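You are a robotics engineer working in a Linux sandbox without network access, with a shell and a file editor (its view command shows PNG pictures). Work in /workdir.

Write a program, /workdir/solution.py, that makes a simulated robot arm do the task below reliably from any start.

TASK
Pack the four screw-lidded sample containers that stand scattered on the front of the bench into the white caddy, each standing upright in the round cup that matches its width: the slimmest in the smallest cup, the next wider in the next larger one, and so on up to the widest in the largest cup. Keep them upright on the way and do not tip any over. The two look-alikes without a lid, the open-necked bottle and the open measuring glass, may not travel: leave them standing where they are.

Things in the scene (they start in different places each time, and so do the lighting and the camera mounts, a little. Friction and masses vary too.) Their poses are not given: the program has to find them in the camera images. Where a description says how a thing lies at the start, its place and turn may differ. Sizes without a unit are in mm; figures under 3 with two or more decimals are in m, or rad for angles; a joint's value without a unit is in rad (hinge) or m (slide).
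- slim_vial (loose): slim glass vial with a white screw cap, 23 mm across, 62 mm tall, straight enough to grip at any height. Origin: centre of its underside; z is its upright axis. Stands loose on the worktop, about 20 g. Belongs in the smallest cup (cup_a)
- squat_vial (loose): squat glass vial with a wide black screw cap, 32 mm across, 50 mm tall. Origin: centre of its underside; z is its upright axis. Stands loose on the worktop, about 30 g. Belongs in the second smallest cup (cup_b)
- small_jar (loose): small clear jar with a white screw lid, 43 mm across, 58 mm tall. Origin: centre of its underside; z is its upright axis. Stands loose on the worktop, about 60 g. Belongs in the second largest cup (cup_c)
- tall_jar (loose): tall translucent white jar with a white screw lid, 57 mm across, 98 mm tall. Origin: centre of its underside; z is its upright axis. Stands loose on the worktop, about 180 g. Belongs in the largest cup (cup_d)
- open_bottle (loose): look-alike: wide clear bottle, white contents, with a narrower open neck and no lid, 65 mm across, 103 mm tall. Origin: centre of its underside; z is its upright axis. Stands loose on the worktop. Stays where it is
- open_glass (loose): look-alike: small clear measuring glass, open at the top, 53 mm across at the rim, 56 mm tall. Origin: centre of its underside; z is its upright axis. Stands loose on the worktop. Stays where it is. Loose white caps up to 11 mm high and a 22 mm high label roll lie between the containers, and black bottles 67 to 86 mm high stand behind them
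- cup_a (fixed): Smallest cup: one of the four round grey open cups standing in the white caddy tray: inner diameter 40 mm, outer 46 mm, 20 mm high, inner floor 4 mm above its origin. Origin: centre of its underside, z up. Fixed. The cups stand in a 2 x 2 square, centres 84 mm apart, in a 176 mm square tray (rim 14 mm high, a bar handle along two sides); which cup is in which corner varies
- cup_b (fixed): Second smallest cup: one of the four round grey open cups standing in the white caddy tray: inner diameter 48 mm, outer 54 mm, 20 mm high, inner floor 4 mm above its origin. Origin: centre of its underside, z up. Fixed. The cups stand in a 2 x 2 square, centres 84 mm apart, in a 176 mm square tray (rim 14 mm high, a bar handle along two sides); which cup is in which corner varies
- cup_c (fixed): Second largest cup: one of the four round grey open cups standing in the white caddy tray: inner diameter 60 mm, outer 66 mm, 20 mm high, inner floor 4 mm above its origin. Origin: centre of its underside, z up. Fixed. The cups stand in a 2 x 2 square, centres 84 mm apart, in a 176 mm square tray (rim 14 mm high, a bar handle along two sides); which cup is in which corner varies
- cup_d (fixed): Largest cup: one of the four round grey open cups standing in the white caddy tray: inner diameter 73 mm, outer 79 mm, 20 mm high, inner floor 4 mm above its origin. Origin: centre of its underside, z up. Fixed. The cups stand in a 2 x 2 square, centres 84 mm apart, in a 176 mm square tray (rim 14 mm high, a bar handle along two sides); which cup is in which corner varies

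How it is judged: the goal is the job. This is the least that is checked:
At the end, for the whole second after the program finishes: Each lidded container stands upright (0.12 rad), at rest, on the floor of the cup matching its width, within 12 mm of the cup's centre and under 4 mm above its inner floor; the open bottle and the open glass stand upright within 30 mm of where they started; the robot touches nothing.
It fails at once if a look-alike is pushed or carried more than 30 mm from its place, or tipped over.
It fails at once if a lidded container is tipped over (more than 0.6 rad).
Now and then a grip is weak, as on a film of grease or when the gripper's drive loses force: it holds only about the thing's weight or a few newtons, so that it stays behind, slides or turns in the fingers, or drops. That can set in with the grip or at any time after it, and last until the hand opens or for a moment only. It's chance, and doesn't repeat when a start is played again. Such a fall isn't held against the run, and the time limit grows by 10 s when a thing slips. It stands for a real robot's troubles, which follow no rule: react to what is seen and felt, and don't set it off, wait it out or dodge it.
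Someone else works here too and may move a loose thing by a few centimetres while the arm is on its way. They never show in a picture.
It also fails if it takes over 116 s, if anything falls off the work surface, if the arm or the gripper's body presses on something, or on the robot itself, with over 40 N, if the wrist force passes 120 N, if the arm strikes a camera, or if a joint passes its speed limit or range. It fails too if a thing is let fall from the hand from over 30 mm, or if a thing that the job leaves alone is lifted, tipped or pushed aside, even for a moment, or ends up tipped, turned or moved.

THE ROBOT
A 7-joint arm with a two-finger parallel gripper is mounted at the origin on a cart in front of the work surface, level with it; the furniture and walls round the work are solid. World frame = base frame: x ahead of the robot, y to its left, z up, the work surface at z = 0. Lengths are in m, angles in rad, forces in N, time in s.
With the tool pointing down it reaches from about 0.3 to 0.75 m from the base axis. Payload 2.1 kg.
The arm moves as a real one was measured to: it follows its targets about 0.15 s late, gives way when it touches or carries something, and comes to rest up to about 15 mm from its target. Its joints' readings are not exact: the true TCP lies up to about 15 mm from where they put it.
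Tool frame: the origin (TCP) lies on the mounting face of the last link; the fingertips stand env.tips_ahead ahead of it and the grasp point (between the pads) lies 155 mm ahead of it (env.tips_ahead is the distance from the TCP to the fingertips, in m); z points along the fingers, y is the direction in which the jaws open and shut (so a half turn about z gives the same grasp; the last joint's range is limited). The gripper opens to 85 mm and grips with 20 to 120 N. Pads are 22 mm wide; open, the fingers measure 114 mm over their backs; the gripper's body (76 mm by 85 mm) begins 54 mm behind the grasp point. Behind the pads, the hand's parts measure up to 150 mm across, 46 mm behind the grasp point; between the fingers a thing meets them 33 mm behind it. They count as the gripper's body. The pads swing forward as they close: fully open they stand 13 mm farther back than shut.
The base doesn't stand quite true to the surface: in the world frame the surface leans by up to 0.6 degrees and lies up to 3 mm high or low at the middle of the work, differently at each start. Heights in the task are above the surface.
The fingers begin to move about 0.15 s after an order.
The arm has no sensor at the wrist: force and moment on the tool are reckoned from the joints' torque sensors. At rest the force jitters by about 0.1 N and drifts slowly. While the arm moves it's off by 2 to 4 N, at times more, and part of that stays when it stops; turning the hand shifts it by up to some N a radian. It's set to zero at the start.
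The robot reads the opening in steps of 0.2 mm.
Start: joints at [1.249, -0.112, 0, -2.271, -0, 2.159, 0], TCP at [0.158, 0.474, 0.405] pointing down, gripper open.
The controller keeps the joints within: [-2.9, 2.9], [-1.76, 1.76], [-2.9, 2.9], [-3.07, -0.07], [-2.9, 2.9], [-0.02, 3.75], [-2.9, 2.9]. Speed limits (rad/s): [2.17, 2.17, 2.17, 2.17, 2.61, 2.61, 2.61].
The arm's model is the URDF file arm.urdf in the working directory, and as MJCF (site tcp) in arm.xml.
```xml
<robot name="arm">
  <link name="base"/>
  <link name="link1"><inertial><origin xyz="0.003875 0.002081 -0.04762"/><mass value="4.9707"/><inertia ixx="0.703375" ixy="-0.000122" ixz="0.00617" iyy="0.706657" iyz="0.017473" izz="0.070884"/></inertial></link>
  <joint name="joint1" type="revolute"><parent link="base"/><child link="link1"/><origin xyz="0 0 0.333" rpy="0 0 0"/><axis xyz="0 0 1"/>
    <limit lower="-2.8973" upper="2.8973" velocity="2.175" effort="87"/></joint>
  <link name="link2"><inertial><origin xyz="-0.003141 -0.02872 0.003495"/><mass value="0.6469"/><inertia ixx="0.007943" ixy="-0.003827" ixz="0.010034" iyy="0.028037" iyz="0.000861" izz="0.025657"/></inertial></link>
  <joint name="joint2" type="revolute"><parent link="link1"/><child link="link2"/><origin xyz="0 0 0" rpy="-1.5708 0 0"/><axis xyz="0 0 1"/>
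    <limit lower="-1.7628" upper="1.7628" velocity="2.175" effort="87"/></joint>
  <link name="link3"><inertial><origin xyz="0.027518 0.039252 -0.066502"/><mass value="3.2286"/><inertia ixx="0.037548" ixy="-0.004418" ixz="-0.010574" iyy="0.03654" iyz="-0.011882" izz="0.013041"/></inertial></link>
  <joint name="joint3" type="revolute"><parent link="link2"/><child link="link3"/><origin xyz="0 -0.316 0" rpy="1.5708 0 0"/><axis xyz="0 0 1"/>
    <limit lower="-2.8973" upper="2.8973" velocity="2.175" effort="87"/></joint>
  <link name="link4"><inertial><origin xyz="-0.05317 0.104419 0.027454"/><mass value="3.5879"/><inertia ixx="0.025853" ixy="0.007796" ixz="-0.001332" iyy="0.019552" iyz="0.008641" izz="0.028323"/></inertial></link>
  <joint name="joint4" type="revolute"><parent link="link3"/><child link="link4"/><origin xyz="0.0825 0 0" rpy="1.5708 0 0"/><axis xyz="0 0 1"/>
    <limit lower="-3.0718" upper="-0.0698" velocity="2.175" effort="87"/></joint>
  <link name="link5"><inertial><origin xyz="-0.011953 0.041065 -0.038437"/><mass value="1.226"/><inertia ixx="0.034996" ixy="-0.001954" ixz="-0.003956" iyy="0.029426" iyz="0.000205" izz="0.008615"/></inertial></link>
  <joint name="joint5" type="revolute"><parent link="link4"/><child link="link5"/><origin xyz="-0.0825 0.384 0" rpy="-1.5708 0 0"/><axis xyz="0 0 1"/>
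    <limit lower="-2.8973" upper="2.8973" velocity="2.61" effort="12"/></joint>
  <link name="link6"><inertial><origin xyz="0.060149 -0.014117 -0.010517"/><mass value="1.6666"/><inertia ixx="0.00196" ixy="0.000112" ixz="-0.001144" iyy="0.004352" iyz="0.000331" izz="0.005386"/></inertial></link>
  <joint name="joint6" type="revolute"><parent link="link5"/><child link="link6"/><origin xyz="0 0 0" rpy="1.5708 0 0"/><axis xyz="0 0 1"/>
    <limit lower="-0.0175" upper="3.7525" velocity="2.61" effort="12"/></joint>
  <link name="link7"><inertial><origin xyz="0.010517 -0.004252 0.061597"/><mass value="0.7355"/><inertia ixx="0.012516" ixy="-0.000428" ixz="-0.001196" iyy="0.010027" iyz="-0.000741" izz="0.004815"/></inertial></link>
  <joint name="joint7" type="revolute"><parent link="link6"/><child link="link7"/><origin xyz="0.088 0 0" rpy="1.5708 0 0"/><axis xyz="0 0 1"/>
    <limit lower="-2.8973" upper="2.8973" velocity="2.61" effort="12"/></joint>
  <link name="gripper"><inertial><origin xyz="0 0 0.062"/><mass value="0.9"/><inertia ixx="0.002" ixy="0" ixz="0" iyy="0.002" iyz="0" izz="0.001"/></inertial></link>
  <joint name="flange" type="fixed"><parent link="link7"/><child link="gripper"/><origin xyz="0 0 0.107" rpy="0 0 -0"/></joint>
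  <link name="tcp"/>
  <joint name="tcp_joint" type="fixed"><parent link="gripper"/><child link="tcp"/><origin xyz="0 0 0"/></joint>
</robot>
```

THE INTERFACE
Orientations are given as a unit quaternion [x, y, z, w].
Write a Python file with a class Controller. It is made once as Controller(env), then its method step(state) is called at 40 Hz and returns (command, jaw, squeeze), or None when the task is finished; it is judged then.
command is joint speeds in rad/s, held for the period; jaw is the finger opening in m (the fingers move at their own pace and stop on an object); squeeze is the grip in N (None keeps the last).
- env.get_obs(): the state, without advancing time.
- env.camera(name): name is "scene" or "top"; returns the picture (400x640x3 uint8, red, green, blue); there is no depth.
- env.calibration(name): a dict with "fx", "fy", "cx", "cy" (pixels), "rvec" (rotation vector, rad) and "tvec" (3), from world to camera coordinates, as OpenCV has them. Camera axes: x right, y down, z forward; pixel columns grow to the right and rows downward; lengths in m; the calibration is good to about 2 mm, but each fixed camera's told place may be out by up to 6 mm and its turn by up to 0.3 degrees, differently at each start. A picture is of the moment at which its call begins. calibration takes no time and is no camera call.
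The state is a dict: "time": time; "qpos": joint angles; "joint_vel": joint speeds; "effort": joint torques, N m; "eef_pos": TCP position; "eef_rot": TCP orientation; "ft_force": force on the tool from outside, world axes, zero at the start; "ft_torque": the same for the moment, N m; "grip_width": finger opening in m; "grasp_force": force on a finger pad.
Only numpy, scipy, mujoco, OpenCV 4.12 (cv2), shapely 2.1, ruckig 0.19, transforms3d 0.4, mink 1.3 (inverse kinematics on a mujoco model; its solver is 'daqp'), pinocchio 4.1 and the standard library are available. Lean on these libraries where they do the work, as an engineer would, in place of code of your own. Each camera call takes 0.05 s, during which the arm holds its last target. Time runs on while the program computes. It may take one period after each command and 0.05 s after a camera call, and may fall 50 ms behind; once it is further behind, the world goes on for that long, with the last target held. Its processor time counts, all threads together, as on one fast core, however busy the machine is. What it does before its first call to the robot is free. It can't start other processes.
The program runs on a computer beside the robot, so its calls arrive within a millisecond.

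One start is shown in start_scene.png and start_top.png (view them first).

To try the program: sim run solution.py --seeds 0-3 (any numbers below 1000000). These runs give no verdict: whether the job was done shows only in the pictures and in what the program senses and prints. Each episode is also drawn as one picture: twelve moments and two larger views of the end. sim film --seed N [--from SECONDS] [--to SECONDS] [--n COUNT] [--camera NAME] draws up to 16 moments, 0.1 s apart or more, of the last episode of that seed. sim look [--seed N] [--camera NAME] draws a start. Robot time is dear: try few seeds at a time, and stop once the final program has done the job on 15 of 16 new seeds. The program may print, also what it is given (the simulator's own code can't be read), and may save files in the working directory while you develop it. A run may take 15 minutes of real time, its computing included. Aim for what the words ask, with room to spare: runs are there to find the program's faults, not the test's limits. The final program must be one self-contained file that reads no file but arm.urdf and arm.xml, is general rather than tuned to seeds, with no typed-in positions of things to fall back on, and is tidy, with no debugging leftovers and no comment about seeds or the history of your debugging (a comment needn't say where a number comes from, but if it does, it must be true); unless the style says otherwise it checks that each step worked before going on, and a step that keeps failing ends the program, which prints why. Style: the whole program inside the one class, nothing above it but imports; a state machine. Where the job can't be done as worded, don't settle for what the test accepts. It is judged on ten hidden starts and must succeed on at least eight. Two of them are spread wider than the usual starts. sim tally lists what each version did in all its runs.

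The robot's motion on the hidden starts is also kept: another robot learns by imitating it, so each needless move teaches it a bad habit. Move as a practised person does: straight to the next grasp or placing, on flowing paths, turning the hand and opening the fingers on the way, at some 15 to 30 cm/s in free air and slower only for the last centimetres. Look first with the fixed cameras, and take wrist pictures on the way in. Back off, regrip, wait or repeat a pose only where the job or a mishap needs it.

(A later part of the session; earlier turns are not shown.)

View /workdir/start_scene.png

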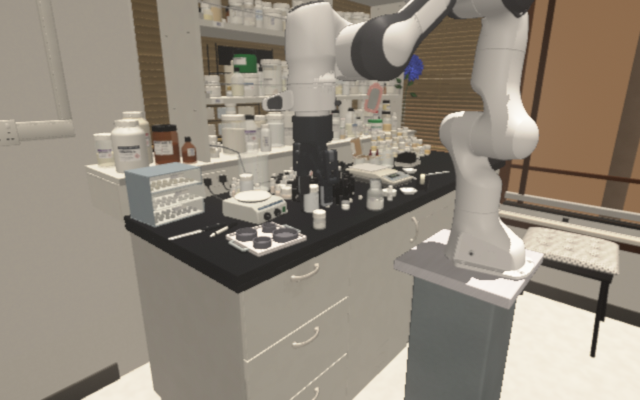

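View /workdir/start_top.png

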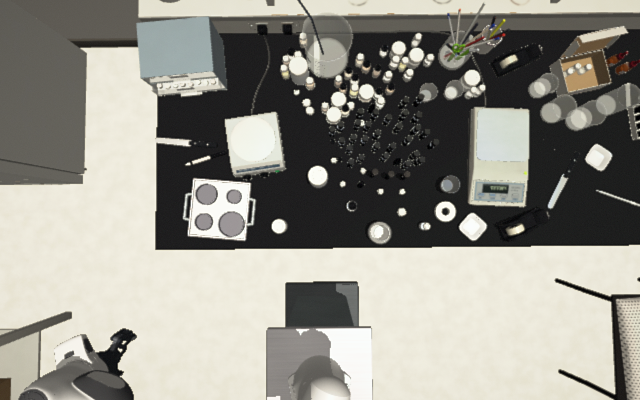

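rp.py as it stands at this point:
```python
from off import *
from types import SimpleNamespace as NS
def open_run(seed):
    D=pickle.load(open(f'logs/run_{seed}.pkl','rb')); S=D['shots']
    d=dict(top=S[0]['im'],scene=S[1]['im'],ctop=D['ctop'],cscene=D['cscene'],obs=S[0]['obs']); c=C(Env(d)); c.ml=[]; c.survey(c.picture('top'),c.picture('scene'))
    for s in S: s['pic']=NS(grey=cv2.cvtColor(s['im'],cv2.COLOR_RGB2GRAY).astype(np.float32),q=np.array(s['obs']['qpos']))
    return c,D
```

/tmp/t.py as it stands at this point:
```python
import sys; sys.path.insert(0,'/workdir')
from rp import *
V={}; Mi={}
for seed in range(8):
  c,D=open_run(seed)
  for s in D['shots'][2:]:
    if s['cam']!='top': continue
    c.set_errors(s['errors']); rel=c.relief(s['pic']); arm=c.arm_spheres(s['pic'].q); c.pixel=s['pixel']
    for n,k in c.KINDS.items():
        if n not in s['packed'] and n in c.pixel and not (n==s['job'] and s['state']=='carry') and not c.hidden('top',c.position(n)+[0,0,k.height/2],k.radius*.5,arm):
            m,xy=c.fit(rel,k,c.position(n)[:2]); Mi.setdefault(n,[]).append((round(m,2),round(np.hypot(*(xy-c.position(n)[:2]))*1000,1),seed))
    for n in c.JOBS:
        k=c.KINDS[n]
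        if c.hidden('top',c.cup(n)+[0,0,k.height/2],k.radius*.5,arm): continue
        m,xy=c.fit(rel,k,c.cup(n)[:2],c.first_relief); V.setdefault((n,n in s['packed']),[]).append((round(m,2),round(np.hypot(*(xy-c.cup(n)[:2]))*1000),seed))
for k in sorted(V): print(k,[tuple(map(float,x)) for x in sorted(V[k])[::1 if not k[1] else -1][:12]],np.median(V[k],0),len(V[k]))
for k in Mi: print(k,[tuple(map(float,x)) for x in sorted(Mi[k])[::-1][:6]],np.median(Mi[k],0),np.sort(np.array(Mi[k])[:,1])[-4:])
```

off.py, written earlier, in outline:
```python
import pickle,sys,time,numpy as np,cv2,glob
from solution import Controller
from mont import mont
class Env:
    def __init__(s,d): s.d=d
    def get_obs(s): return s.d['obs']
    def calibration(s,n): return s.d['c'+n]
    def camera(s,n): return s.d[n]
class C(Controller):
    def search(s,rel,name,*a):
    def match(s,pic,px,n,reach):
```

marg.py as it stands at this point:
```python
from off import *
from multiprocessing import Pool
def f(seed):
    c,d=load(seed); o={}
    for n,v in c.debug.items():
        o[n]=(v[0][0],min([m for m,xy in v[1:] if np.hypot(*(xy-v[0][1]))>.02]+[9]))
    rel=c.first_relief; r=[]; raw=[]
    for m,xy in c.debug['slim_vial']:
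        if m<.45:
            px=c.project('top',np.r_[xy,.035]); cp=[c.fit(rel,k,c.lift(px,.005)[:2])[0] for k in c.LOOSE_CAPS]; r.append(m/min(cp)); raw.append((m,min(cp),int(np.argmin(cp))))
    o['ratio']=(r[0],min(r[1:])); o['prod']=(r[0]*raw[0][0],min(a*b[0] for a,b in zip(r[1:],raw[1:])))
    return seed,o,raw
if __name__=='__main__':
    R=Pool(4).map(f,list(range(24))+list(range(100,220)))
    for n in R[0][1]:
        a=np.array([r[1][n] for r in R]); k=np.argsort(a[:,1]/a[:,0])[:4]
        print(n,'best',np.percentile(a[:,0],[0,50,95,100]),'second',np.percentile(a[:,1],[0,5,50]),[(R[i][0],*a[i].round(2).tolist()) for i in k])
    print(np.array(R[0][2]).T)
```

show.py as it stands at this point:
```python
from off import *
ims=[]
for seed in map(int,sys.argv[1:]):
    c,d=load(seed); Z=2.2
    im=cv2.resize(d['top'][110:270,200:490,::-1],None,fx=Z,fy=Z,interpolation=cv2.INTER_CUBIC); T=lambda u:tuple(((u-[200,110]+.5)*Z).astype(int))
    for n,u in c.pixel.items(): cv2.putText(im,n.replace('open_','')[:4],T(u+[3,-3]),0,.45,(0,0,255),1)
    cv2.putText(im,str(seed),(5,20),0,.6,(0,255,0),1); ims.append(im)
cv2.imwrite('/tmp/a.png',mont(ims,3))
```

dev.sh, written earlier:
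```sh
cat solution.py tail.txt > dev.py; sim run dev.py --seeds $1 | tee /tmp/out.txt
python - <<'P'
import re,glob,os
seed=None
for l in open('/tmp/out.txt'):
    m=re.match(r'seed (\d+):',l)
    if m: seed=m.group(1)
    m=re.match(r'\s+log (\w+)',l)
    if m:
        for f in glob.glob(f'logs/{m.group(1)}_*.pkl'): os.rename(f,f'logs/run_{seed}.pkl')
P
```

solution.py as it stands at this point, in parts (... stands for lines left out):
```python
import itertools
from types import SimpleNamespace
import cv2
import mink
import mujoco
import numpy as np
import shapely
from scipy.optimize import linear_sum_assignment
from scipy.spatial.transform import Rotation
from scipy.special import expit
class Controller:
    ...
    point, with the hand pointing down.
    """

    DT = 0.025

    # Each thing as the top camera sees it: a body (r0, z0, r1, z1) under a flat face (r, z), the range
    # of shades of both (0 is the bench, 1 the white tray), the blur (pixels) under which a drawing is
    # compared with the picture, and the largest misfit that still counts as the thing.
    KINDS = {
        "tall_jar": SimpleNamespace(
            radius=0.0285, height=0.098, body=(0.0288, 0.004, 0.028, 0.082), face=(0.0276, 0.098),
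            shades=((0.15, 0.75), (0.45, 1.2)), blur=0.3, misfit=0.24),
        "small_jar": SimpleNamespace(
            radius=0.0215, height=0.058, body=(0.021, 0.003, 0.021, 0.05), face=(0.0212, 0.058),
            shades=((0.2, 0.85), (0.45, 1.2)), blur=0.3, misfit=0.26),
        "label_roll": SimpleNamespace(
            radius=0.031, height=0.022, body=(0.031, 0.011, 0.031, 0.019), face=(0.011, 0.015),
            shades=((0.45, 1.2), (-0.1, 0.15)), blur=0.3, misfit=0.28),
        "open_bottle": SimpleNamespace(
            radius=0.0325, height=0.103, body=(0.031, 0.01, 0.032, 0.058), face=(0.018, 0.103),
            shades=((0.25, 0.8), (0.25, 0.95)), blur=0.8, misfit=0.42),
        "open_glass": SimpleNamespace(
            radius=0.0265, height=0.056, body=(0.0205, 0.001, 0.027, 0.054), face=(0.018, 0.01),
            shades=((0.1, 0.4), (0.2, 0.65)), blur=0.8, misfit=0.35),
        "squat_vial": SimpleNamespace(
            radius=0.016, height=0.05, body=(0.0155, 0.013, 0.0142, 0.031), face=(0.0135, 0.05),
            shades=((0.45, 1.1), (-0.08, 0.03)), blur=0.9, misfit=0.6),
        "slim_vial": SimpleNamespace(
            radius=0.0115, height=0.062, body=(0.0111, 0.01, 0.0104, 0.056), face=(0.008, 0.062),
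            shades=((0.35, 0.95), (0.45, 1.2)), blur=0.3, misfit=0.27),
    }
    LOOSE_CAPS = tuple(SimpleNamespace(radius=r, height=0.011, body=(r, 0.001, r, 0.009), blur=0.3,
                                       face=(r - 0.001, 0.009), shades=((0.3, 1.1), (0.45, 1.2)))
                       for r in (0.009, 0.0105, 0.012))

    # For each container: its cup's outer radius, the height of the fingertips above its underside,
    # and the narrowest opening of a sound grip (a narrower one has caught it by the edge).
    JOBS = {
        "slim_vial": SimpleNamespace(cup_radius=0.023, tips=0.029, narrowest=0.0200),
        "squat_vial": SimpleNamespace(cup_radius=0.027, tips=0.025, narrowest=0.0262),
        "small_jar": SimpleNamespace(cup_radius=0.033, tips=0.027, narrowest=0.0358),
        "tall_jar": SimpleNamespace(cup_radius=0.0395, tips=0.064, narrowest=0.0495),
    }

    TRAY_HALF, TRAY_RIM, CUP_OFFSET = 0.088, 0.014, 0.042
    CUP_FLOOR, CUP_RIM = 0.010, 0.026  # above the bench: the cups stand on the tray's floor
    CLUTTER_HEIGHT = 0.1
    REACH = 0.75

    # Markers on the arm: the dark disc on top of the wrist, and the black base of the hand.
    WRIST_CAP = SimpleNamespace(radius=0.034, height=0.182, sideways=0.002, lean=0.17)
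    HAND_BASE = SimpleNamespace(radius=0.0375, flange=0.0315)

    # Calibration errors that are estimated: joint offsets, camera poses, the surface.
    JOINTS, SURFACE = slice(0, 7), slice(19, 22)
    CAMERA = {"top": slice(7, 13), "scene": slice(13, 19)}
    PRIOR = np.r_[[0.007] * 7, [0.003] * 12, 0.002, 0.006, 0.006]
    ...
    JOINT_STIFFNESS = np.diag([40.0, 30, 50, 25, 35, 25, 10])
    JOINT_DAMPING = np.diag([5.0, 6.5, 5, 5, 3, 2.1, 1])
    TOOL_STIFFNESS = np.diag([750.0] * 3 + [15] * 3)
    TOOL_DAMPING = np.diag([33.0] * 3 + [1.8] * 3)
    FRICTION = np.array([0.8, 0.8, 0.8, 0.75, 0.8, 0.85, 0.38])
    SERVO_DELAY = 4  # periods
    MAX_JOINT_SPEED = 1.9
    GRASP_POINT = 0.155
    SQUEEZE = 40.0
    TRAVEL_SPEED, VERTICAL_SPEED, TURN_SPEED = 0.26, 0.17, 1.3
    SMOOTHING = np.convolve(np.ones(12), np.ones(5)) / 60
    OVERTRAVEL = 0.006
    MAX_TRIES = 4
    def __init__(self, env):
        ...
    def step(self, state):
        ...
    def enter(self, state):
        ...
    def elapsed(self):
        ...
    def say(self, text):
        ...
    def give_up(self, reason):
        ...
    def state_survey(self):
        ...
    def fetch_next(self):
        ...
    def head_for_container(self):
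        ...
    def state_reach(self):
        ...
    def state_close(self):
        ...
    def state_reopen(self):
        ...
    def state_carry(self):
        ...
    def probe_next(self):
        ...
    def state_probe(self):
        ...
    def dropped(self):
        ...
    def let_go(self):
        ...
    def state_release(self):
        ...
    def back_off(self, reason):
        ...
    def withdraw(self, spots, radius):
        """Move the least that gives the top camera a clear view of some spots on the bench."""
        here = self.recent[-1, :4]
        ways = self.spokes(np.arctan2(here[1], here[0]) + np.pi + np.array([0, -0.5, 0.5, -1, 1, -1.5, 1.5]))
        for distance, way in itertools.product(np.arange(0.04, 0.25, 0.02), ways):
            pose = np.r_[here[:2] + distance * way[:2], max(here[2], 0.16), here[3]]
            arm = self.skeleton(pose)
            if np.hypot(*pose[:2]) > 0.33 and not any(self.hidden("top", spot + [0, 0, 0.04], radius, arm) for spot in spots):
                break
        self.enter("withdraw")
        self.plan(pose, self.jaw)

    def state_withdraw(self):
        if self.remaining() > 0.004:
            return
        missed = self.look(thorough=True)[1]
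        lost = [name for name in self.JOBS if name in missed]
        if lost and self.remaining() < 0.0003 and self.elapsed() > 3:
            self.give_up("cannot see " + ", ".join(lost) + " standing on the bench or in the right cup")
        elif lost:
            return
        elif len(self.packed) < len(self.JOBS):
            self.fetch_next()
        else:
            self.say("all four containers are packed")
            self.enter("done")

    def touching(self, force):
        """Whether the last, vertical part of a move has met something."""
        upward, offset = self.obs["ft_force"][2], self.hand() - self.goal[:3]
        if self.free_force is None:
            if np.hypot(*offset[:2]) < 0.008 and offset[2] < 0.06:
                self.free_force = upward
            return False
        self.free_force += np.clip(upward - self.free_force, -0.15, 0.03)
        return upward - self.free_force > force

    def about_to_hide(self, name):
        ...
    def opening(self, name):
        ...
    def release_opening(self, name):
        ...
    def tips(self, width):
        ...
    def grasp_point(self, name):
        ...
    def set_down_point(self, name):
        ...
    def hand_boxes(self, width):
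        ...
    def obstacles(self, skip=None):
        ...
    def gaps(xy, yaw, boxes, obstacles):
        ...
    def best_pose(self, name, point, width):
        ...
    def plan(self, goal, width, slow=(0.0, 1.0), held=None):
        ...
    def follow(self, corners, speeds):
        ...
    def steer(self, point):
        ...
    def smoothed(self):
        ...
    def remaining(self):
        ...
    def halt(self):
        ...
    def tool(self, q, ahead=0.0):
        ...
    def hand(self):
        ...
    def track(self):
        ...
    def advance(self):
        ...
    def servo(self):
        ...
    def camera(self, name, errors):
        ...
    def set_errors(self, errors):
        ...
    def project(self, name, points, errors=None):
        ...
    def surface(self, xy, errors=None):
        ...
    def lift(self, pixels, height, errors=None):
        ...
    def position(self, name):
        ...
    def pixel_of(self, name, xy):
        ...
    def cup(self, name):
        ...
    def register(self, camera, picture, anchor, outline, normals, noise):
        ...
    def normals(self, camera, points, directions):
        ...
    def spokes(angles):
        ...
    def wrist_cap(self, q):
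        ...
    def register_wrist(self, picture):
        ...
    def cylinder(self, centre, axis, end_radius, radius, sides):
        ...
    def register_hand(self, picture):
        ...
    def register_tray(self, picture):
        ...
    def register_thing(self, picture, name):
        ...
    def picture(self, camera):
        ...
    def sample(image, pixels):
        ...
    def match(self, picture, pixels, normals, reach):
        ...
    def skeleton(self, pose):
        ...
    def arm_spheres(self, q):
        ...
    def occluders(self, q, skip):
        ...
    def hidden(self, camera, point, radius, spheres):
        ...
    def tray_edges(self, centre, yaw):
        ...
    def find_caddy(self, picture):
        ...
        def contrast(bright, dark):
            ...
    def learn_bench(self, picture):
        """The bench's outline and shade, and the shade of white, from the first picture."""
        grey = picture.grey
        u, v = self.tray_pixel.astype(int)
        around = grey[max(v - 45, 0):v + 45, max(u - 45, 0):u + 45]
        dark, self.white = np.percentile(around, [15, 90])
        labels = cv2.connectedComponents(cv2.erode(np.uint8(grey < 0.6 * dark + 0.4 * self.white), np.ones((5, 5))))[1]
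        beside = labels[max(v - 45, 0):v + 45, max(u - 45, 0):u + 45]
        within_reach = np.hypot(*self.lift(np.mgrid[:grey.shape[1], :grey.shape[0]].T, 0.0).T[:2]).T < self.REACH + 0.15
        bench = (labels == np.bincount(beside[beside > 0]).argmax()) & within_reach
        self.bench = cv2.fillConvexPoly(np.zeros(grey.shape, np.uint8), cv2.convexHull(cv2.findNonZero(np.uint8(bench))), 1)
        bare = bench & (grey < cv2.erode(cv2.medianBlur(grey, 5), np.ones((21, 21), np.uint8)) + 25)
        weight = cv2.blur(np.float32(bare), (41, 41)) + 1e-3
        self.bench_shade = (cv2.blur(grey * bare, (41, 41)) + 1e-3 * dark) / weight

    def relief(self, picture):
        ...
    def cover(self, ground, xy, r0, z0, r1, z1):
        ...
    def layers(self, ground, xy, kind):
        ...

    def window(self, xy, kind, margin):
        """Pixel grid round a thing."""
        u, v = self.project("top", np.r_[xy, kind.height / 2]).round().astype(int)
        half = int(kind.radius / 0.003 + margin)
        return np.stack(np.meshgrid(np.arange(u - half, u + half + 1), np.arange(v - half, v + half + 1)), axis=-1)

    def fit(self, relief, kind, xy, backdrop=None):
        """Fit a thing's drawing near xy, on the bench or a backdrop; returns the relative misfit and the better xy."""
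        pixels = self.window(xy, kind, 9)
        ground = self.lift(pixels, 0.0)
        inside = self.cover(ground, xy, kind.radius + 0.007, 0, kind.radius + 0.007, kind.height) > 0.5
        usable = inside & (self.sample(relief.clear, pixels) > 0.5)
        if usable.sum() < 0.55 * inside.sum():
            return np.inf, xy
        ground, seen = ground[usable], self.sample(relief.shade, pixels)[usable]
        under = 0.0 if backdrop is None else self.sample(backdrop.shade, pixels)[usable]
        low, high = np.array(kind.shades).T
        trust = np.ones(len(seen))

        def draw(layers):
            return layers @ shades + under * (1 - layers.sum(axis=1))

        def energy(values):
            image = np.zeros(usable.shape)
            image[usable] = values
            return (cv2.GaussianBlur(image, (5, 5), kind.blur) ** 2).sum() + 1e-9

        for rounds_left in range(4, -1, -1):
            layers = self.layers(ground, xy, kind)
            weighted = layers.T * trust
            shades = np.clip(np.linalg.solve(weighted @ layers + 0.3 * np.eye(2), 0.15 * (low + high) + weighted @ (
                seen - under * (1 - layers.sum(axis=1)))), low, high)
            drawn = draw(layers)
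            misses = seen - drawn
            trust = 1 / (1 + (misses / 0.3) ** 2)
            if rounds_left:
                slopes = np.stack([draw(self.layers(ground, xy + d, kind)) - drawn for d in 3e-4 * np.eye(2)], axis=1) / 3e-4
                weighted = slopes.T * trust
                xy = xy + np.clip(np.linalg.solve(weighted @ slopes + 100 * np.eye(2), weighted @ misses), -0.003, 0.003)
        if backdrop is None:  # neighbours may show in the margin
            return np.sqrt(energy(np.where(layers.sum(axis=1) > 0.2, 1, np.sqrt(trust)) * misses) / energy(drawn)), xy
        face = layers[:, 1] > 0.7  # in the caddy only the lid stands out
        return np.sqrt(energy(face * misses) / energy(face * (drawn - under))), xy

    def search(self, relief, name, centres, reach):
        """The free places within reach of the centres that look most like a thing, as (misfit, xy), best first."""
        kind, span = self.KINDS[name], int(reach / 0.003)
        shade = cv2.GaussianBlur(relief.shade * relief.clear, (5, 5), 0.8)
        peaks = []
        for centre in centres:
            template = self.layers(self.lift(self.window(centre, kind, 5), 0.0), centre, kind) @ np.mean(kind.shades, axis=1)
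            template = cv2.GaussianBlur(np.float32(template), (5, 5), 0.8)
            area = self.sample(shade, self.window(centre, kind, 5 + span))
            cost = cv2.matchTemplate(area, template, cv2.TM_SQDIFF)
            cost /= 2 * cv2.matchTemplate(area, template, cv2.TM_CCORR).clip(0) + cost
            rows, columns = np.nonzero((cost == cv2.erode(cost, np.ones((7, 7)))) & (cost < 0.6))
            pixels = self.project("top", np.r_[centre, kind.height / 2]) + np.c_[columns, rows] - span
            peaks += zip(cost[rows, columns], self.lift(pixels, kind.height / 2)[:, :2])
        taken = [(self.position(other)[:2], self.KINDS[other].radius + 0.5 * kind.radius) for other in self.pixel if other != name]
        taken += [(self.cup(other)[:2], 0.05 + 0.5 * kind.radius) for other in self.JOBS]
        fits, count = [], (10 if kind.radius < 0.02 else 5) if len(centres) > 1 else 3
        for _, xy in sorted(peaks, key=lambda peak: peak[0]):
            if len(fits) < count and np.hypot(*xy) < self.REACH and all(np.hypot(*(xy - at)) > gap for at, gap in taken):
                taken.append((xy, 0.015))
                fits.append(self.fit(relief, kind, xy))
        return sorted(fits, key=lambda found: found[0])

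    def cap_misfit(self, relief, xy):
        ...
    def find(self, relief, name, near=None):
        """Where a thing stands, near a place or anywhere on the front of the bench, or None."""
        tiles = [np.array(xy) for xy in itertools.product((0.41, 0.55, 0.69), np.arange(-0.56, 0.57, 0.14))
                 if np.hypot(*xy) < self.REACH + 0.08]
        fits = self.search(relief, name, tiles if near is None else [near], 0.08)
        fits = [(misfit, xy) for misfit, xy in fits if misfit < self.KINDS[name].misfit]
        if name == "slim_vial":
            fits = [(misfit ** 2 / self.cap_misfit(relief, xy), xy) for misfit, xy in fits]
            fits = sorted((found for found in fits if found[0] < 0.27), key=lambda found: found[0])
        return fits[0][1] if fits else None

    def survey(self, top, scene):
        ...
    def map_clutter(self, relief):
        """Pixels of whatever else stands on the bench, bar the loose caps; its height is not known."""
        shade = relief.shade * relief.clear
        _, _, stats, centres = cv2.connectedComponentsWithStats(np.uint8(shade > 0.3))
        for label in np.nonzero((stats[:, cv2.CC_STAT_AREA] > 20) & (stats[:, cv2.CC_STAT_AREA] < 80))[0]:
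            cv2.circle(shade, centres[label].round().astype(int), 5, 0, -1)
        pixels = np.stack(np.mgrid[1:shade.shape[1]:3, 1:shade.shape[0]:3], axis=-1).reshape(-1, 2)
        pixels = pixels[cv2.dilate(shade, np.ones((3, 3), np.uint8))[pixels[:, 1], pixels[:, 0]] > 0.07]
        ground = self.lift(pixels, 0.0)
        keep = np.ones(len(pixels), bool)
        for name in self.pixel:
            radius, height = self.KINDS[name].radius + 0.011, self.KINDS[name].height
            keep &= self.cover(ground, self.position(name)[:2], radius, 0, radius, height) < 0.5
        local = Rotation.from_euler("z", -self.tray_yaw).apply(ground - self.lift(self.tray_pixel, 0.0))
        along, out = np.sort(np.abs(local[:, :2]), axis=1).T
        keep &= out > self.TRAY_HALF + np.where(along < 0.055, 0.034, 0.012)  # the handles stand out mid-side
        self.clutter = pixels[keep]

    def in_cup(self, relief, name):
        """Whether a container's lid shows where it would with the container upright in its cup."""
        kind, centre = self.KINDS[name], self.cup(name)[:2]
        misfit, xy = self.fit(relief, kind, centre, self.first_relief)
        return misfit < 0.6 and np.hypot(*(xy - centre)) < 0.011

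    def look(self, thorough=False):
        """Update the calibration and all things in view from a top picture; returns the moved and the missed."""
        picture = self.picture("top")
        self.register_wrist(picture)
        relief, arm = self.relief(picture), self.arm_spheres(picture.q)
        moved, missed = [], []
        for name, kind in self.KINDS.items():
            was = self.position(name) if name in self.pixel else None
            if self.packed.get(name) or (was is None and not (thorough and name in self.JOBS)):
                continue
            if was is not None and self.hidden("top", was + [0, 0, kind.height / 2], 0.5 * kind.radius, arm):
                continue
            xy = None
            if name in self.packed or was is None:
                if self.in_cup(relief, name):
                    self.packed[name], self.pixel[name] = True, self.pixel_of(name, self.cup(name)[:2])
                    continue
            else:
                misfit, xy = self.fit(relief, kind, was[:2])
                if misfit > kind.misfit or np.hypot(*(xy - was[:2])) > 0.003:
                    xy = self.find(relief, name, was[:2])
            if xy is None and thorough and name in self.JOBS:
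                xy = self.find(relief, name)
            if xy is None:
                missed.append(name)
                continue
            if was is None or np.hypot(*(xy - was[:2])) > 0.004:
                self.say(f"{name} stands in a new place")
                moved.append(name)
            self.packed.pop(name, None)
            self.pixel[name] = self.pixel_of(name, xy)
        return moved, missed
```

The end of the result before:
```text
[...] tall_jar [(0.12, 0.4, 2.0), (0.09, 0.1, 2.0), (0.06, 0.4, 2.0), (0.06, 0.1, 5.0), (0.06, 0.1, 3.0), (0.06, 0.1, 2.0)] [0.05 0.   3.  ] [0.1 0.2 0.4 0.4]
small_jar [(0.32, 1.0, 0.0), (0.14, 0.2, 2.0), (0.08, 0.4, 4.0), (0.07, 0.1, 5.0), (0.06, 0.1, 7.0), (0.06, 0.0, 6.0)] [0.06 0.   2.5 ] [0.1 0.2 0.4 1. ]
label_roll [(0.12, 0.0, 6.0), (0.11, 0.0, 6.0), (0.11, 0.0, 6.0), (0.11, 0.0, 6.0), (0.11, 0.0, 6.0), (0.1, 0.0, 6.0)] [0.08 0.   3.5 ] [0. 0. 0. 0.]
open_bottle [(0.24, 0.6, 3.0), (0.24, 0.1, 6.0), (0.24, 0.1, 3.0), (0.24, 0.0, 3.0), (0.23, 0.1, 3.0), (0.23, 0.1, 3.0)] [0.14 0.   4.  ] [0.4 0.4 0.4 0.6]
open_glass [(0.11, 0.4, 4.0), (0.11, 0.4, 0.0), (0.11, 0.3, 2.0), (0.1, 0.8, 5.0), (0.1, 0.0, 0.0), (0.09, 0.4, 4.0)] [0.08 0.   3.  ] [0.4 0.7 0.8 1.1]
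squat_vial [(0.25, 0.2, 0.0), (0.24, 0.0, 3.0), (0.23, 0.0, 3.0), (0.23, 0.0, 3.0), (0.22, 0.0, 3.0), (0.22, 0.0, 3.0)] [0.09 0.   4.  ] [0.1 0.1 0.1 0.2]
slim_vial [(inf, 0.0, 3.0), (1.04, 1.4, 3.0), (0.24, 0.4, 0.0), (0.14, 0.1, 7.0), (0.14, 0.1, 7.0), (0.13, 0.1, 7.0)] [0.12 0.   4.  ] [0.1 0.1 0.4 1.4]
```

```bash
cd /workdir; python - <<'E'
s=open('solution.py').read()
def between(a,b,new):
    global s
    i=s.index(a); j=s.index(b,i); s=s[:i]+new+s[j:]
def rep(a,b):
    global s
    assert a in s,a
    s=s.replace(a,b)
between("    def fit(self","    def search(self",'''    def fit(self, relief, kind, xy):
        """Fit a thing's drawing to the picture near xy; returns the relative misfit and the better xy."""
        pixels = self.window(xy, kind, 9)
        ground = self.lift(pixels, 0.0)
        inside = self.cover(ground, xy, kind.radius + 0.007, 0, kind.radius + 0.007, kind.height) > 0.5
        usable = inside & (self.sample(relief.clear, pixels) > 0.5)
        if usable.sum() < 0.55 * inside.sum():
            return np.inf, xy
        ground, seen = ground[usable], self.sample(relief.shade, pixels)[usable]
        low, high = np.array(kind.shades).T
        trust = np.ones(len(seen))
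        for rounds_left in range(4, -1, -1):
            layers = self.layers(ground, xy, kind)
            weighted = layers.T * trust
            shades = np.linalg.solve(weighted @ layers + 0.3 * np.eye(2), weighted @ seen + 0.15 * (low + high))
            shades = np.clip(shades, low, high)
            drawn = layers @ shades
            misses = seen - drawn
            trust = 1 / (1 + (misses / 0.3) ** 2)
            if rounds_left:
                slopes = np.array([self.layers(ground, xy + d, kind) @ shades - drawn for d in 3e-4 * np.eye(2)]) / 3e-4
                weighted = slopes * trust
                xy = xy + np.linalg.solve(weighted @ slopes.T + 100 * np.eye(2), weighted @ misses).clip(-0.003, 0.003)

        def energy(values):
            image = np.zeros(usable.shape)
            image[usable] = values
            return (cv2.GaussianBlur(image, (5, 5), kind.blur) ** 2).sum() + 1e-9

        counted = np.where(layers.sum(axis=1) > 0.2, 1, np.sqrt(trust))  # neighbours may show in the margin
        return np.sqrt(energy(counted * misses) / energy(drawn)), xy

''')
between("    def in_cup(self","    def look(self",'''    def in_cup(self, relief, name):
        """Whether a container's lid shows where it would with the container upright in its cup."""
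        kind, cup = self.KINDS[name], self.cup(name)
        spokes = self.spokes(np.linspace(0, 2 * np.pi, 12, endpoint=False))
        lid = cup + [0, 0, kind.height] + kind.face[0] * np.vstack([0.4 * spokes, 0.75 * spokes])
        pixels = self.project("top", lid + np.vstack([0.002 * spokes, 0.006 * spokes])[:, None])
        seen, empty = (self.sample(image.shade, pixels).mean(axis=1) for image in (relief, self.first_relief))
        lid_shade = float(np.mean(kind.shades[1]) > 0.5)
        return bool(np.any(np.abs(seen - lid_shade) < 0.3 * np.abs(empty - lid_shade)))

''')
rep("0.5 * kind.radius, arm):","kind.radius + 0.003, arm):")
rep("if misfit > kind.misfit or np.hypot","if misfit > self.TRACKING_MISFIT or np.hypot")
rep("if misfit < self.KINDS[name].misfit]","if misfit < (self.KINDS[name].misfit if near is None else self.TRACKING_MISFIT)]")
rep("    LOOSE_CAPS =","    TRACKING_MISFIT = 0.6  # near a known place, where the arm's shadow may fall on the thing\n    LOOSE_CAPS =")
between("        missed = self.look(thorough=True)","    def touching",'''        missed = self.look(thorough=True)[1]
        lost = [name for name in self.JOBS if name in missed and name not in self.packed]
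        unseen = [name for name, seen in self.packed.items() if not seen]
        if lost:
            self.misses += 1
            if self.misses == 3:
                self.give_up(f"cannot see {', '.join(lost)} standing on the bench or in the right cup")
        elif len(self.packed) < len(self.JOBS):
            self.fetch_next()
        else:
            self.say(f"all set down, but cannot see {', '.join(unseen)} in the cup" if unseen else "all four are packed")
            self.enter("done")

''')
rep('''        self.enter("withdraw")
''','''        self.enter("withdraw")
        self.misses = 0
''')
open('solution.py','w').write(s)
E
cat > /tmp/t.py <<'E'
import sys; sys.path.insert(0,'/workdir')
from rp import *
V={}
for seed in range(8):
  c,D=open_run(seed)
  for s in D['shots'][2:]:
    if s['cam']!='top': continue
    c.set_errors(s['errors']); rel=c.relief(s['pic']); arm=c.arm_spheres(s['pic'].q)
    for n in c.JOBS:
        k=c.KINDS[n]
        if c.hidden('top',c.cup(n)+[0,0,k.height/2],k.radius+.003,arm): continue
        r=c.in_cup(rel,n); V.setdefault((n,n in s['packed'],r),[]).append(seed)
for k in sorted(V): print(k,V[k])
E
python /tmp/t.py
cat > room.py <<'E'
from off import *
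from multiprocessing import Pool
def room(c,name,pose,w):
    ob=c.obstacles(skip=name); b=c.hand_boxes(w); g=c.gaps(pose[None,:2],pose[3:],b,ob); return np.maximum(g,4*(pose[2]+b[:,2,None]-ob[:,3])).min()
def f(seed):
    c,d=load(seed); c.say=lambda t:0; out=[]
    if c.miss: return [(seed,'miss',-1,-1,0,0)]
    for i in range(4):
        c.fetch_next(); n=c.job; g=c.goal.copy(); r1=room(c,n,g,c.opening(n)); c.recent[:,:4]=g; c.hang=g[2]-c.position(n)[2]; del c.pixel[n]
        p=c.best_pose(n,c.set_down_point(n),c.release_opening(n))[0]; r2=room(c,n,p,c.release_opening(n)); c.obs=dict(c.obs,grip_width=.03); c.plan(p,.03,(.028,.045),held=n); h=c.path[:,2].max()-c.hang
        c.recent[:,:4]=p; c.pixel[n]=c.pixel_of(n,p[:2]); c.packed[n]=True; out.append((seed,n,round(r1*1000),round(r2*1000),round(h*1000),round(abs(p[3]-g[3]),1)))
    return out
if __name__=='__main__':
    R=sum(Pool(4).map(f,list(range(24))+list(range(100,220))),[]); R=[(a,b,int(c),int(d),int(e),float(f)) for a,b,c,d,e,f in R]
    print(sorted(R,key=lambda r:r[2])[:14]); print(sorted(R,key=lambda r:r[3])[:14]); print(np.percentile([r[4] for r in R],[0,25,50,75,100]),np.percentile([r[5] for r in R],[50,90,100]))
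E
python room.py
```

```text
('slim_vial', False, False) [0, 0, 0, 1, 1, 2, 2, 3, 3, 4, 4, 4, 4, 4, 4, 4, 5, 5, 5, 5, 5, 5, 6, 6, 6, 7, 7, 7]
('slim_vial', True, False) [2, 2, 2, 2, 2, 3]
('slim_vial', True, True) [0, 0, 0, 0, 1, 1, 1, 3, 3, 3, 4, 5, 6, 6, 6, 6, 7]
('small_jar', False, False) [0, 0, 0, 0, 0, 0, 0, 1, 1, 1, 1, 1, 2, 2, 2, 2, 2, 2, 2, 3, 3, 4, 5, 6, 6, 6, 6, 7, 7, 7]
('small_jar', True, True) [0, 1, 2, 3, 3, 3, 3, 3, 3, 4, 4, 4, 4, 5, 5, 6, 6, 6, 7, 7, 7, 7, 7]
('squat_vial', False, False) [0, 0, 1, 1, 1, 1, 1, 2, 2, 3, 4, 4, 5, 5, 5, 5, 5, 6, 6, 7, 7, 7, 7, 7]
('squat_vial', True, True) [0, 0, 0, 0, 0, 0, 1, 2, 2, 2, 3, 3, 4, 4, 5, 6, 6, 6, 6, 6, 6, 6, 7]
('tall_jar', False, False) [0, 0, 0, 0, 1, 1, 1, 1, 2, 2, 2, 3, 3, 3, 3, 3, 4, 4, 5, 6, 6, 6, 7, 7]
('tall_jar', True, True) [0, 1, 1, 1, 2, 3, 4, 4, 4, 4, 4, 4, 5, 5, 5, 6, 7, 7, 7, 7, 7]
[(111, 'small_jar', -8, 7, 137, 0.2), (112, 'small_jar', -8, 17, 128, 0.9), (136, 'squat_vial', -8, 8, 128, 1.3), (164, 'squat_vial', -8, 21, 132, 0.5), (171, 'slim_vial', -8, 17, 131, 0.6), (173, 'squat_vial', -8, 16, 128, 0.8), (173, 'small_jar', -8, 18, 129, 0.5), (177, 'small_jar', -8, 9, 128, 0.6), (202, 'small_jar', -8, 17, 139, 0.8), (217, 'small_jar', -8, 17, 128, 1.9), (186, 'squat_vial', -6, -1, 131, 0.0), (115, 'slim_vial', -5, 17, 128, 0.2), (145, 'small_jar', -5, 8, 127, 1.2), (199, 'small_jar', -5, 18, 131, 1.2)]
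[(17, 'slim_vial', 22, -1, 85, 0.7), (122, 'squat_vial', 40, -1, 136, 0.3), (135, 'slim_vial', 13, -1, 128, 1.2), (137, 'squat_vial', 17, -1, 77, 0.4), (186, 'squat_vial', -6, -1, 131, 0.0), (192, 'slim_vial', 10, 0, 132, 1.1), (217, 'slim_vial', 24, 0, 137, 0.0), (4, 'small_jar', 63, 1, 55, 0.3), (119, 'small_jar', 25, 1, 128, 0.1), (123, 'slim_vial', 28, 1, 55, 0.2), (127, 'squat_vial', 13, 1, 68, 0.9), (189, 'slim_vial', 34, 1, 55, 0.1), (106, 'slim_vial', 20, 2, 137, 1.2), (114, 'slim_vial', 24, 2, 136, 0.6)]
[ 54.  69. 128. 131. 139.] [0.5 1.4 2.7]
```

```bash
cd /workdir; python - <<'E'
s=open('solution.py').read()
def rep(a,b):
    global s
    assert a in s,a
    s=s.replace(a,b)
rep("""body=(0.031, 0.01, 0.032, 0.058), face=(0.018, 0.103),
            shades=((0.25, 0.8), (0.25, 0.95)), blur=0.8, misfit=0.42)""","""body=(0.0325, 0.004, 0.0325, 0.062), face=(0.019, 0.103),
            shades=((0.2, 0.35), (0.2, 0.35)), blur=0.3, misfit=0.4)""")
rep("""        ground, seen = ground[usable], self.sample(relief.shade, pixels)[usable]
        low, high = np.array(kind.shades).T
""","""        low, high = np.array(kind.shades).T
        ground, seen = ground[usable], np.minimum(self.sample(relief.shade, pixels)[usable], high.max())
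""")
rep("cv2.GaussianBlur(relief.shade * relief.clear, (5, 5), 0.8)","cv2.GaussianBlur(np.minimum(relief.shade * relief.clear, float(np.max(kind.shades))), (5, 5), 0.8)")
rep("CLUTTER_HEIGHT = 0.1\n","CLUTTER_HEIGHT = 0.086\n")
rep("""    # compared with the picture, and the largest misfit that still counts as the thing.
""","""    # compared with the picture, and the largest misfit that still counts as the thing. Pictures are
    # clipped at a thing's brightest shade, so the clear bottle is known by its silhouette alone.
""")
open('solution.py','w').write(s)
E
python marg.py | head -7; python room.py; python show.py 111 112 136 164 171 173 177 202 217 186 17 122
```

View /tmp/a.png

```text
tall_jar best [0.04 0.05 0.08 0.12] second [0.15 0.19 0.24] [(151, 0.12, 0.21), (154, 0.09, 0.19), (106, 0.12, 0.25), (163, 0.07, 0.17)]
small_jar best [0.04 0.06 0.09 0.15] second [0.23 0.25 0.29] [(184, 0.15, 0.29), (151, 0.11, 0.25), (122, 0.1, 0.24), (173, 0.09, 0.23)]
label_roll best [0.06 0.09 0.12 0.13] second [0.32 0.34 0.4 ] [(171, 0.13, 0.32), (193, 0.12, 0.36), (160, 0.12, 0.37), (214, 0.13, 0.41)]
open_bottle best [0.06 0.1  0.15 0.16] second [0.26 0.29 0.34] [(106, 0.16, 0.3), (156, 0.15, 0.31), (2, 0.15, 0.3), (123, 0.16, 0.33)]
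open_glass best [0.05 0.09 0.14 0.2 ] second [0.32 0.43 0.53] [(177, 0.19, 0.32), (151, 0.2, 0.46), (20, 0.16, 0.44), (154, 0.17, 0.54)]
squat_vial best [0.04 0.12 0.33 0.49] second [0.4  0.51 0.64] [(106, 0.39, 0.55), (146, 0.3, 0.49), (207, 0.49, 0.85), (203, 0.28, 0.51)]
slim_vial best [0.06 0.12 0.16 0.18] second [0.19 0.21 0.25] [(143, 0.18, 0.23), (216, 0.16, 0.22), (111, 0.16, 0.22), (151, 0.17, 0.25)]
[(173, 'small_jar', -8, 22, 115, 0.3), (177, 'small_jar', -8, 11, 114, 0.8), (217, 'small_jar', -6, 17, 114, 0.2), (115, 'slim_vial', -5, 17, 114, 0.2), (171, 'tall_jar', -1, 32, 131, 0.7), (171, 'slim_vial', 0, 25, 131, 0.5), (121, 'squat_vial', 2, 14, 132, 2.4), (145, 'small_jar', 2, 13, 113, 0.7), (136, 'squat_vial', 3, 17, 114, 1.5), (145, 'squat_vial', 3, 22, 130, 0.9), (164, 'squat_vial', 3, 21, 132, 0.5), (176, 'slim_vial', 3, 17, 131, 0.7), (202, 'small_jar', 3, 17, 139, 0.3), (212, 'slim_vial', 3, 24, 114, 0.0)]
[(122, 'squat_vial', 43, 8, 136, 1.1), (114, 'slim_vial', 30, 9, 136, 0.0), (127, 'squat_vial', 25, 10, 54, 0.7), (177, 'small_jar', -8, 11, 114, 0.8), (186, 'squat_vial', 9, 11, 131, 0.1), (205, 'small_jar', 25, 12, 55, 1.2), (4, 'small_jar', 63, 13, 55, 0.7), (104, 'squat_vial', 43, 13, 137, 0.8), (105, 'squat_vial', 12, 13, 138, 0.0), (116, 'slim_vial', 11, 13, 102, 0.5), (124, 'squat_vial', 17, 13, 137, 0.8), (134, 'squat_vial', 36, 13, 132, 0.6), (135, 'slim_vial', 24, 13, 114, 0.4), (141, 'squat_vial', 24, 13, 131, 0.1)]
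[ 54.    58.25 114.   131.   139.  ] [0.4 1.3 2.4]
```

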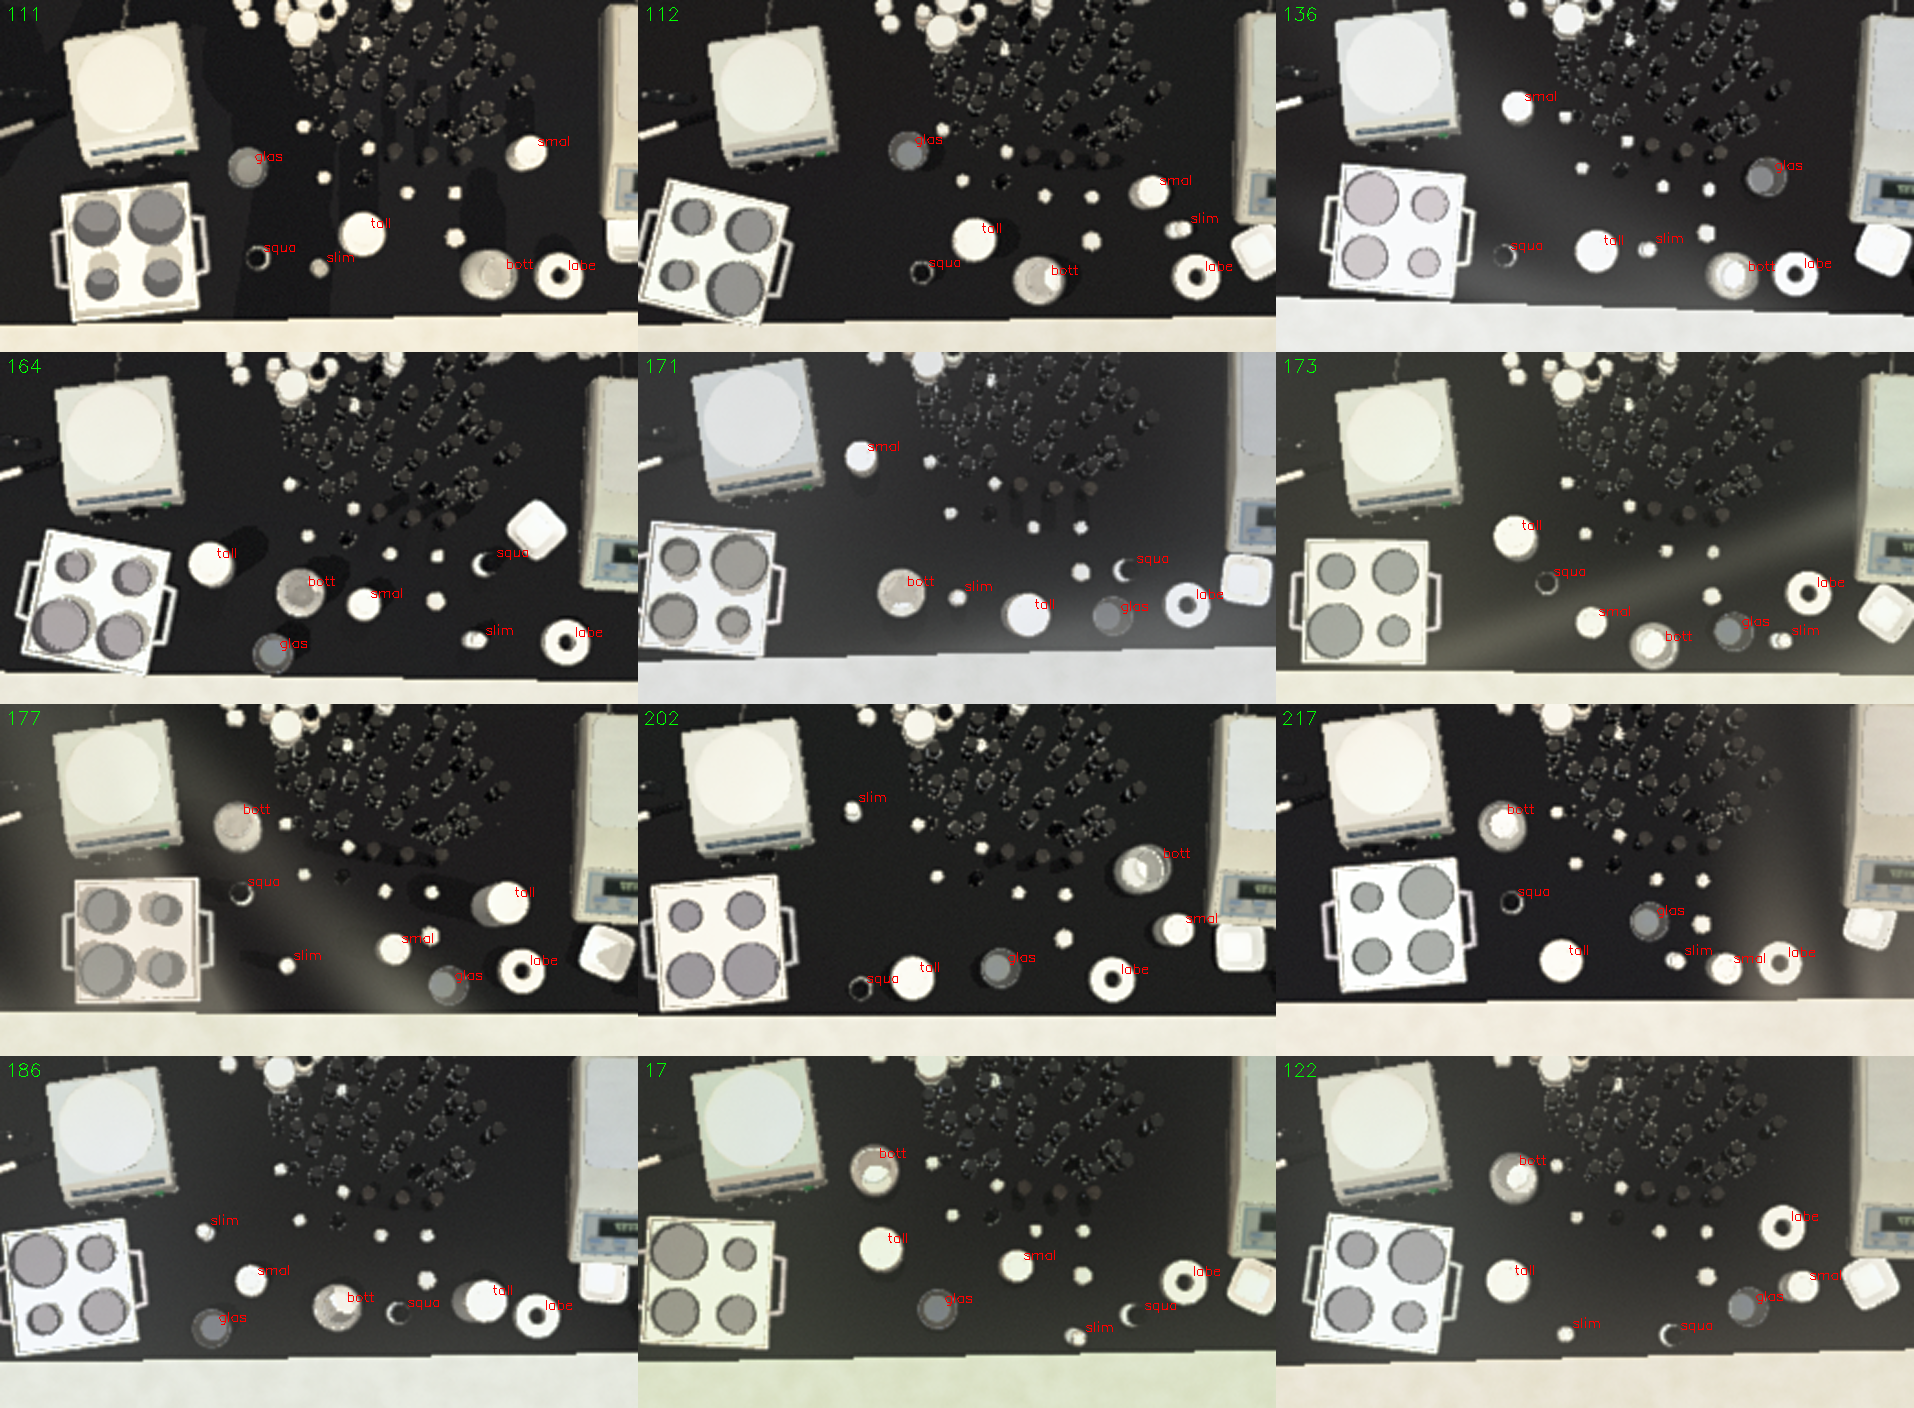

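```bash
cd /workdir; python - <<'E'
s=open('solution.py').read()
def rep(a,b):
    global s
    assert a in s,a
    s=s.replace(a,b)
rep("""        shade = relief.shade * relief.clear
        _, _, stats""","""        detail = cv2.morphologyEx(relief.shade, cv2.MORPH_TOPHAT, np.ones((9, 9)))  # smooth glare is no obstacle
        shade = np.where(relief.shade > 0.35, relief.shade, np.minimum(detail, relief.shade)) * relief.clear
        _, _, stats""")
rep("""        bare = bench & (grey < cv2.erode(cv2.medianBlur(grey, 5), np.ones((21, 21), np.uint8)) + 25)
        weight = cv2.blur(np.float32(bare), (41, 41)) + 1e-3
        self.bench_shade = (cv2.blur(grey * bare, (41, 41)) + 1e-3 * dark) / weight
""","""        bare = bench & (grey < cv2.morphologyEx(cv2.medianBlur(grey, 5), cv2.MORPH_OPEN, np.ones((25, 25))) + 14)
        weight = cv2.GaussianBlur(np.float32(bare), (0, 0), 7) + 1e-3
        self.bench_shade = (cv2.GaussianBlur(grey * bare, (0, 0), 7) + 1e-3 * dark) / weight
""")
open('solution.py','w').write(s)
E
python marg.py | head -9; python room.py; bash dev.sh 2-2;  bash dev.sh 8-11
```

```text
tall_jar best [0.04 0.05 0.08 0.12] second [0.15 0.19 0.24] [(151, 0.12, 0.21), (154, 0.09, 0.2), (106, 0.11, 0.25), (199, 0.1, 0.24)]
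small_jar best [0.04 0.06 0.09 0.15] second [0.23 0.25 0.29] [(184, 0.15, 0.29), (151, 0.11, 0.25), (122, 0.1, 0.24), (20, 0.11, 0.27)]
label_roll best [0.06 0.09 0.12 0.14] second [0.32 0.34 0.4 ] [(171, 0.14, 0.32), (193, 0.12, 0.36), (160, 0.12, 0.37), (214, 0.13, 0.41)]
open_bottle best [0.06 0.1  0.14 0.16] second [0.26 0.29 0.34] [(106, 0.15, 0.3), (156, 0.15, 0.31), (123, 0.16, 0.33), (2, 0.14, 0.3)]
open_glass best [0.05 0.09 0.13 0.2 ] second [0.4  0.43 0.53] [(151, 0.2, 0.48), (20, 0.16, 0.43), (154, 0.17, 0.53), (140, 0.14, 0.43)]
squat_vial best [0.04 0.12 0.32 0.48] second [0.39 0.51 0.65] [(146, 0.3, 0.49), (207, 0.46, 0.85), (203, 0.26, 0.51), (180, 0.32, 0.64)]
slim_vial best [0.06 0.12 0.16 0.18] second [0.19 0.21 0.25] [(143, 0.18, 0.23), (216, 0.16, 0.22), (111, 0.15, 0.22), (151, 0.17, 0.25)]
ratio best [0.24 0.61 1.1  1.31] second [0.8  0.85 1.04] [(121, 1.31, 0.83), (205, 1.16, 0.82), (207, 1.29, 0.95), (111, 1.16, 0.88)]
prod best [0.02 0.07 0.12 0.18] second [0.27 0.3  0.4 ] [(111, 0.18, 0.31), (151, 0.16, 0.28), (207, 0.15, 0.33), (121, 0.15, 0.35)]
[(121, 'squat_vial', 2, 14, 132, 2.4), (145, 'small_jar', 2, 13, 113, 0.7), (164, 'squat_vial', 3, 21, 132, 0.5), (176, 'slim_vial', 3, 17, 131, 0.7), (212, 'slim_vial', 3, 24, 114, 0.0), (120, 'squat_vial', 4, 20, 131, 0.5), (145, 'squat_vial', 4, 22, 130, 0.9), (202, 'small_jar', 4, 17, 139, 0.3), (211, 'squat_vial', 4, 13, 115, 0.4), (111, 'small_jar', 5, 17, 137, 1.1), (22, 'slim_vial', 6, 18, 130, 1.0), (148, 'small_jar', 6, 17, 115, 1.6), (171, 'slim_vial', 6, 17, 131, 1.5), (5, 'slim_vial', 7, 17, 138, 0.3)]
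[(122, 'squat_vial', 43, 8, 136, 1.1), (114, 'slim_vial', 30, 9, 136, 0.0), (127, 'squat_vial', 25, 10, 54, 0.7), (186, 'squat_vial', 9, 11, 131, 0.1), (205, 'small_jar', 25, 12, 55, 1.2), (4, 'small_jar', 63, 13, 55, 0.7), (104, 'squat_vial', 44, 13, 137, 0.8), (105, 'squat_vial', 12, 13, 138, 0.0), (116, 'slim_vial', 11, 13, 102, 0.5), (124, 'squat_vial', 21, 13, 137, 1.0), (135, 'slim_vial', 25, 13, 114, 0.4), (141, 'squat_vial', 24, 13, 131, 0.1), (143, 'slim_vial', 25, 13, 131, 0.4), (144, 'squat_vial', 15, 13, 132, 1.2)]
[ 54.  56. 114. 131. 139.] [0.4 1.3 2.4]
seed 2: ran (28.8 s, 0.3 s of it while the program computed)
  peaks (forces smoothed over 0.04 s; joint_speed as a share of its limit): {'wrist_N': 11.08, 'joint_speed': 0.36}; upsets: ['slim_vial was moved 19 mm at 2.2 s']
  printed:
      0.0 s  fetching slim_vial
      2.5 s  slim_vial stands in a new place
      6.6 s  fetching squat_vial
     11.2 s  fetching tall_jar
     17.9 s  fetching small_jar
     27.4 s  all four are packed
    log ffc2ef
seed 2 drawn, picture: /workdir/pics/film_35_2.png
1 run
seed 8: ran (27.88 s, 0.26 s of it while the program computed)
  peaks (forces smoothed over 0.04 s; joint_speed as a share of its limit): {'wrist_N': 10.58, 'joint_speed': 0.56}; upsets: ['slim_vial was moved 16 mm at 2.4 s']
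  printed:
      0.0 s  fetching tall_jar
      6.9 s  slim_vial stands in a new place
      7.1 s  fetching slim_vial
     12.6 s  fetching small_jar
     19.7 s  fetching squat_vial
     26.5 s  all four are packed
    log f92bc5
seed 9: ran (28.24 s, 0.29 s of it while the program computed)
  peaks (forces smoothed over 0.04 s; joint_speed as a share of its limit): {'wrist_N': 10.85, 'joint_speed': 0.5}; upsets: ['slim_vial was moved 22 mm at 8.6 s']
  printed:
      0.0 s  fetching small_jar
      6.6 s  fetching tall_jar
      9.0 s  slim_vial stands in a new place
     12.2 s  fetching slim_vial
     19.7 s  fetching squat_vial
     26.9 s  all four are packed
    log 6bc3e2
seed 10: ran (30.86 s, 0.28 s of it while the program computed)
  peaks (forces smoothed over 0.04 s; joint_speed as a share of its limit): {'wrist_N': 10.18, 'joint_speed': 0.43}
  printed:
      0.0 s  fetching tall_jar
      7.5 s  fetching squat_vial
     13.7 s  fetching small_jar
     21.1 s  fetching slim_vial
     29.5 s  all four are packed
    log 6609e6
seed 11: ran (28.37 s, 0.29 s of it while the program computed)
  peaks (forces smoothed over 0.04 s; joint_speed as a share of its limit): {'wrist_N': 11.49, 'joint_speed': 0.49}
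  printed:
      0.0 s  fetching small_jar
      6.5 s  fetching tall_jar
      8.8 s  open_glass stands in a new place
     12.0 s  open_glass stands in a new place
     12.2 s  fetching slim_vial
     18.1 s  fetching squat_vial
     27.0 s  all four are packed
    log c5c778
seed 8 drawn, picture: /workdir/pics/film_39_8.png
seed 9 drawn, picture: /workdir/pics/film_39_9.png
seed 10 drawn, picture: /workdir/pics/film_39_10.png
seed 11 drawn, picture: /workdir/pics/film_39_11.png
4 run
```

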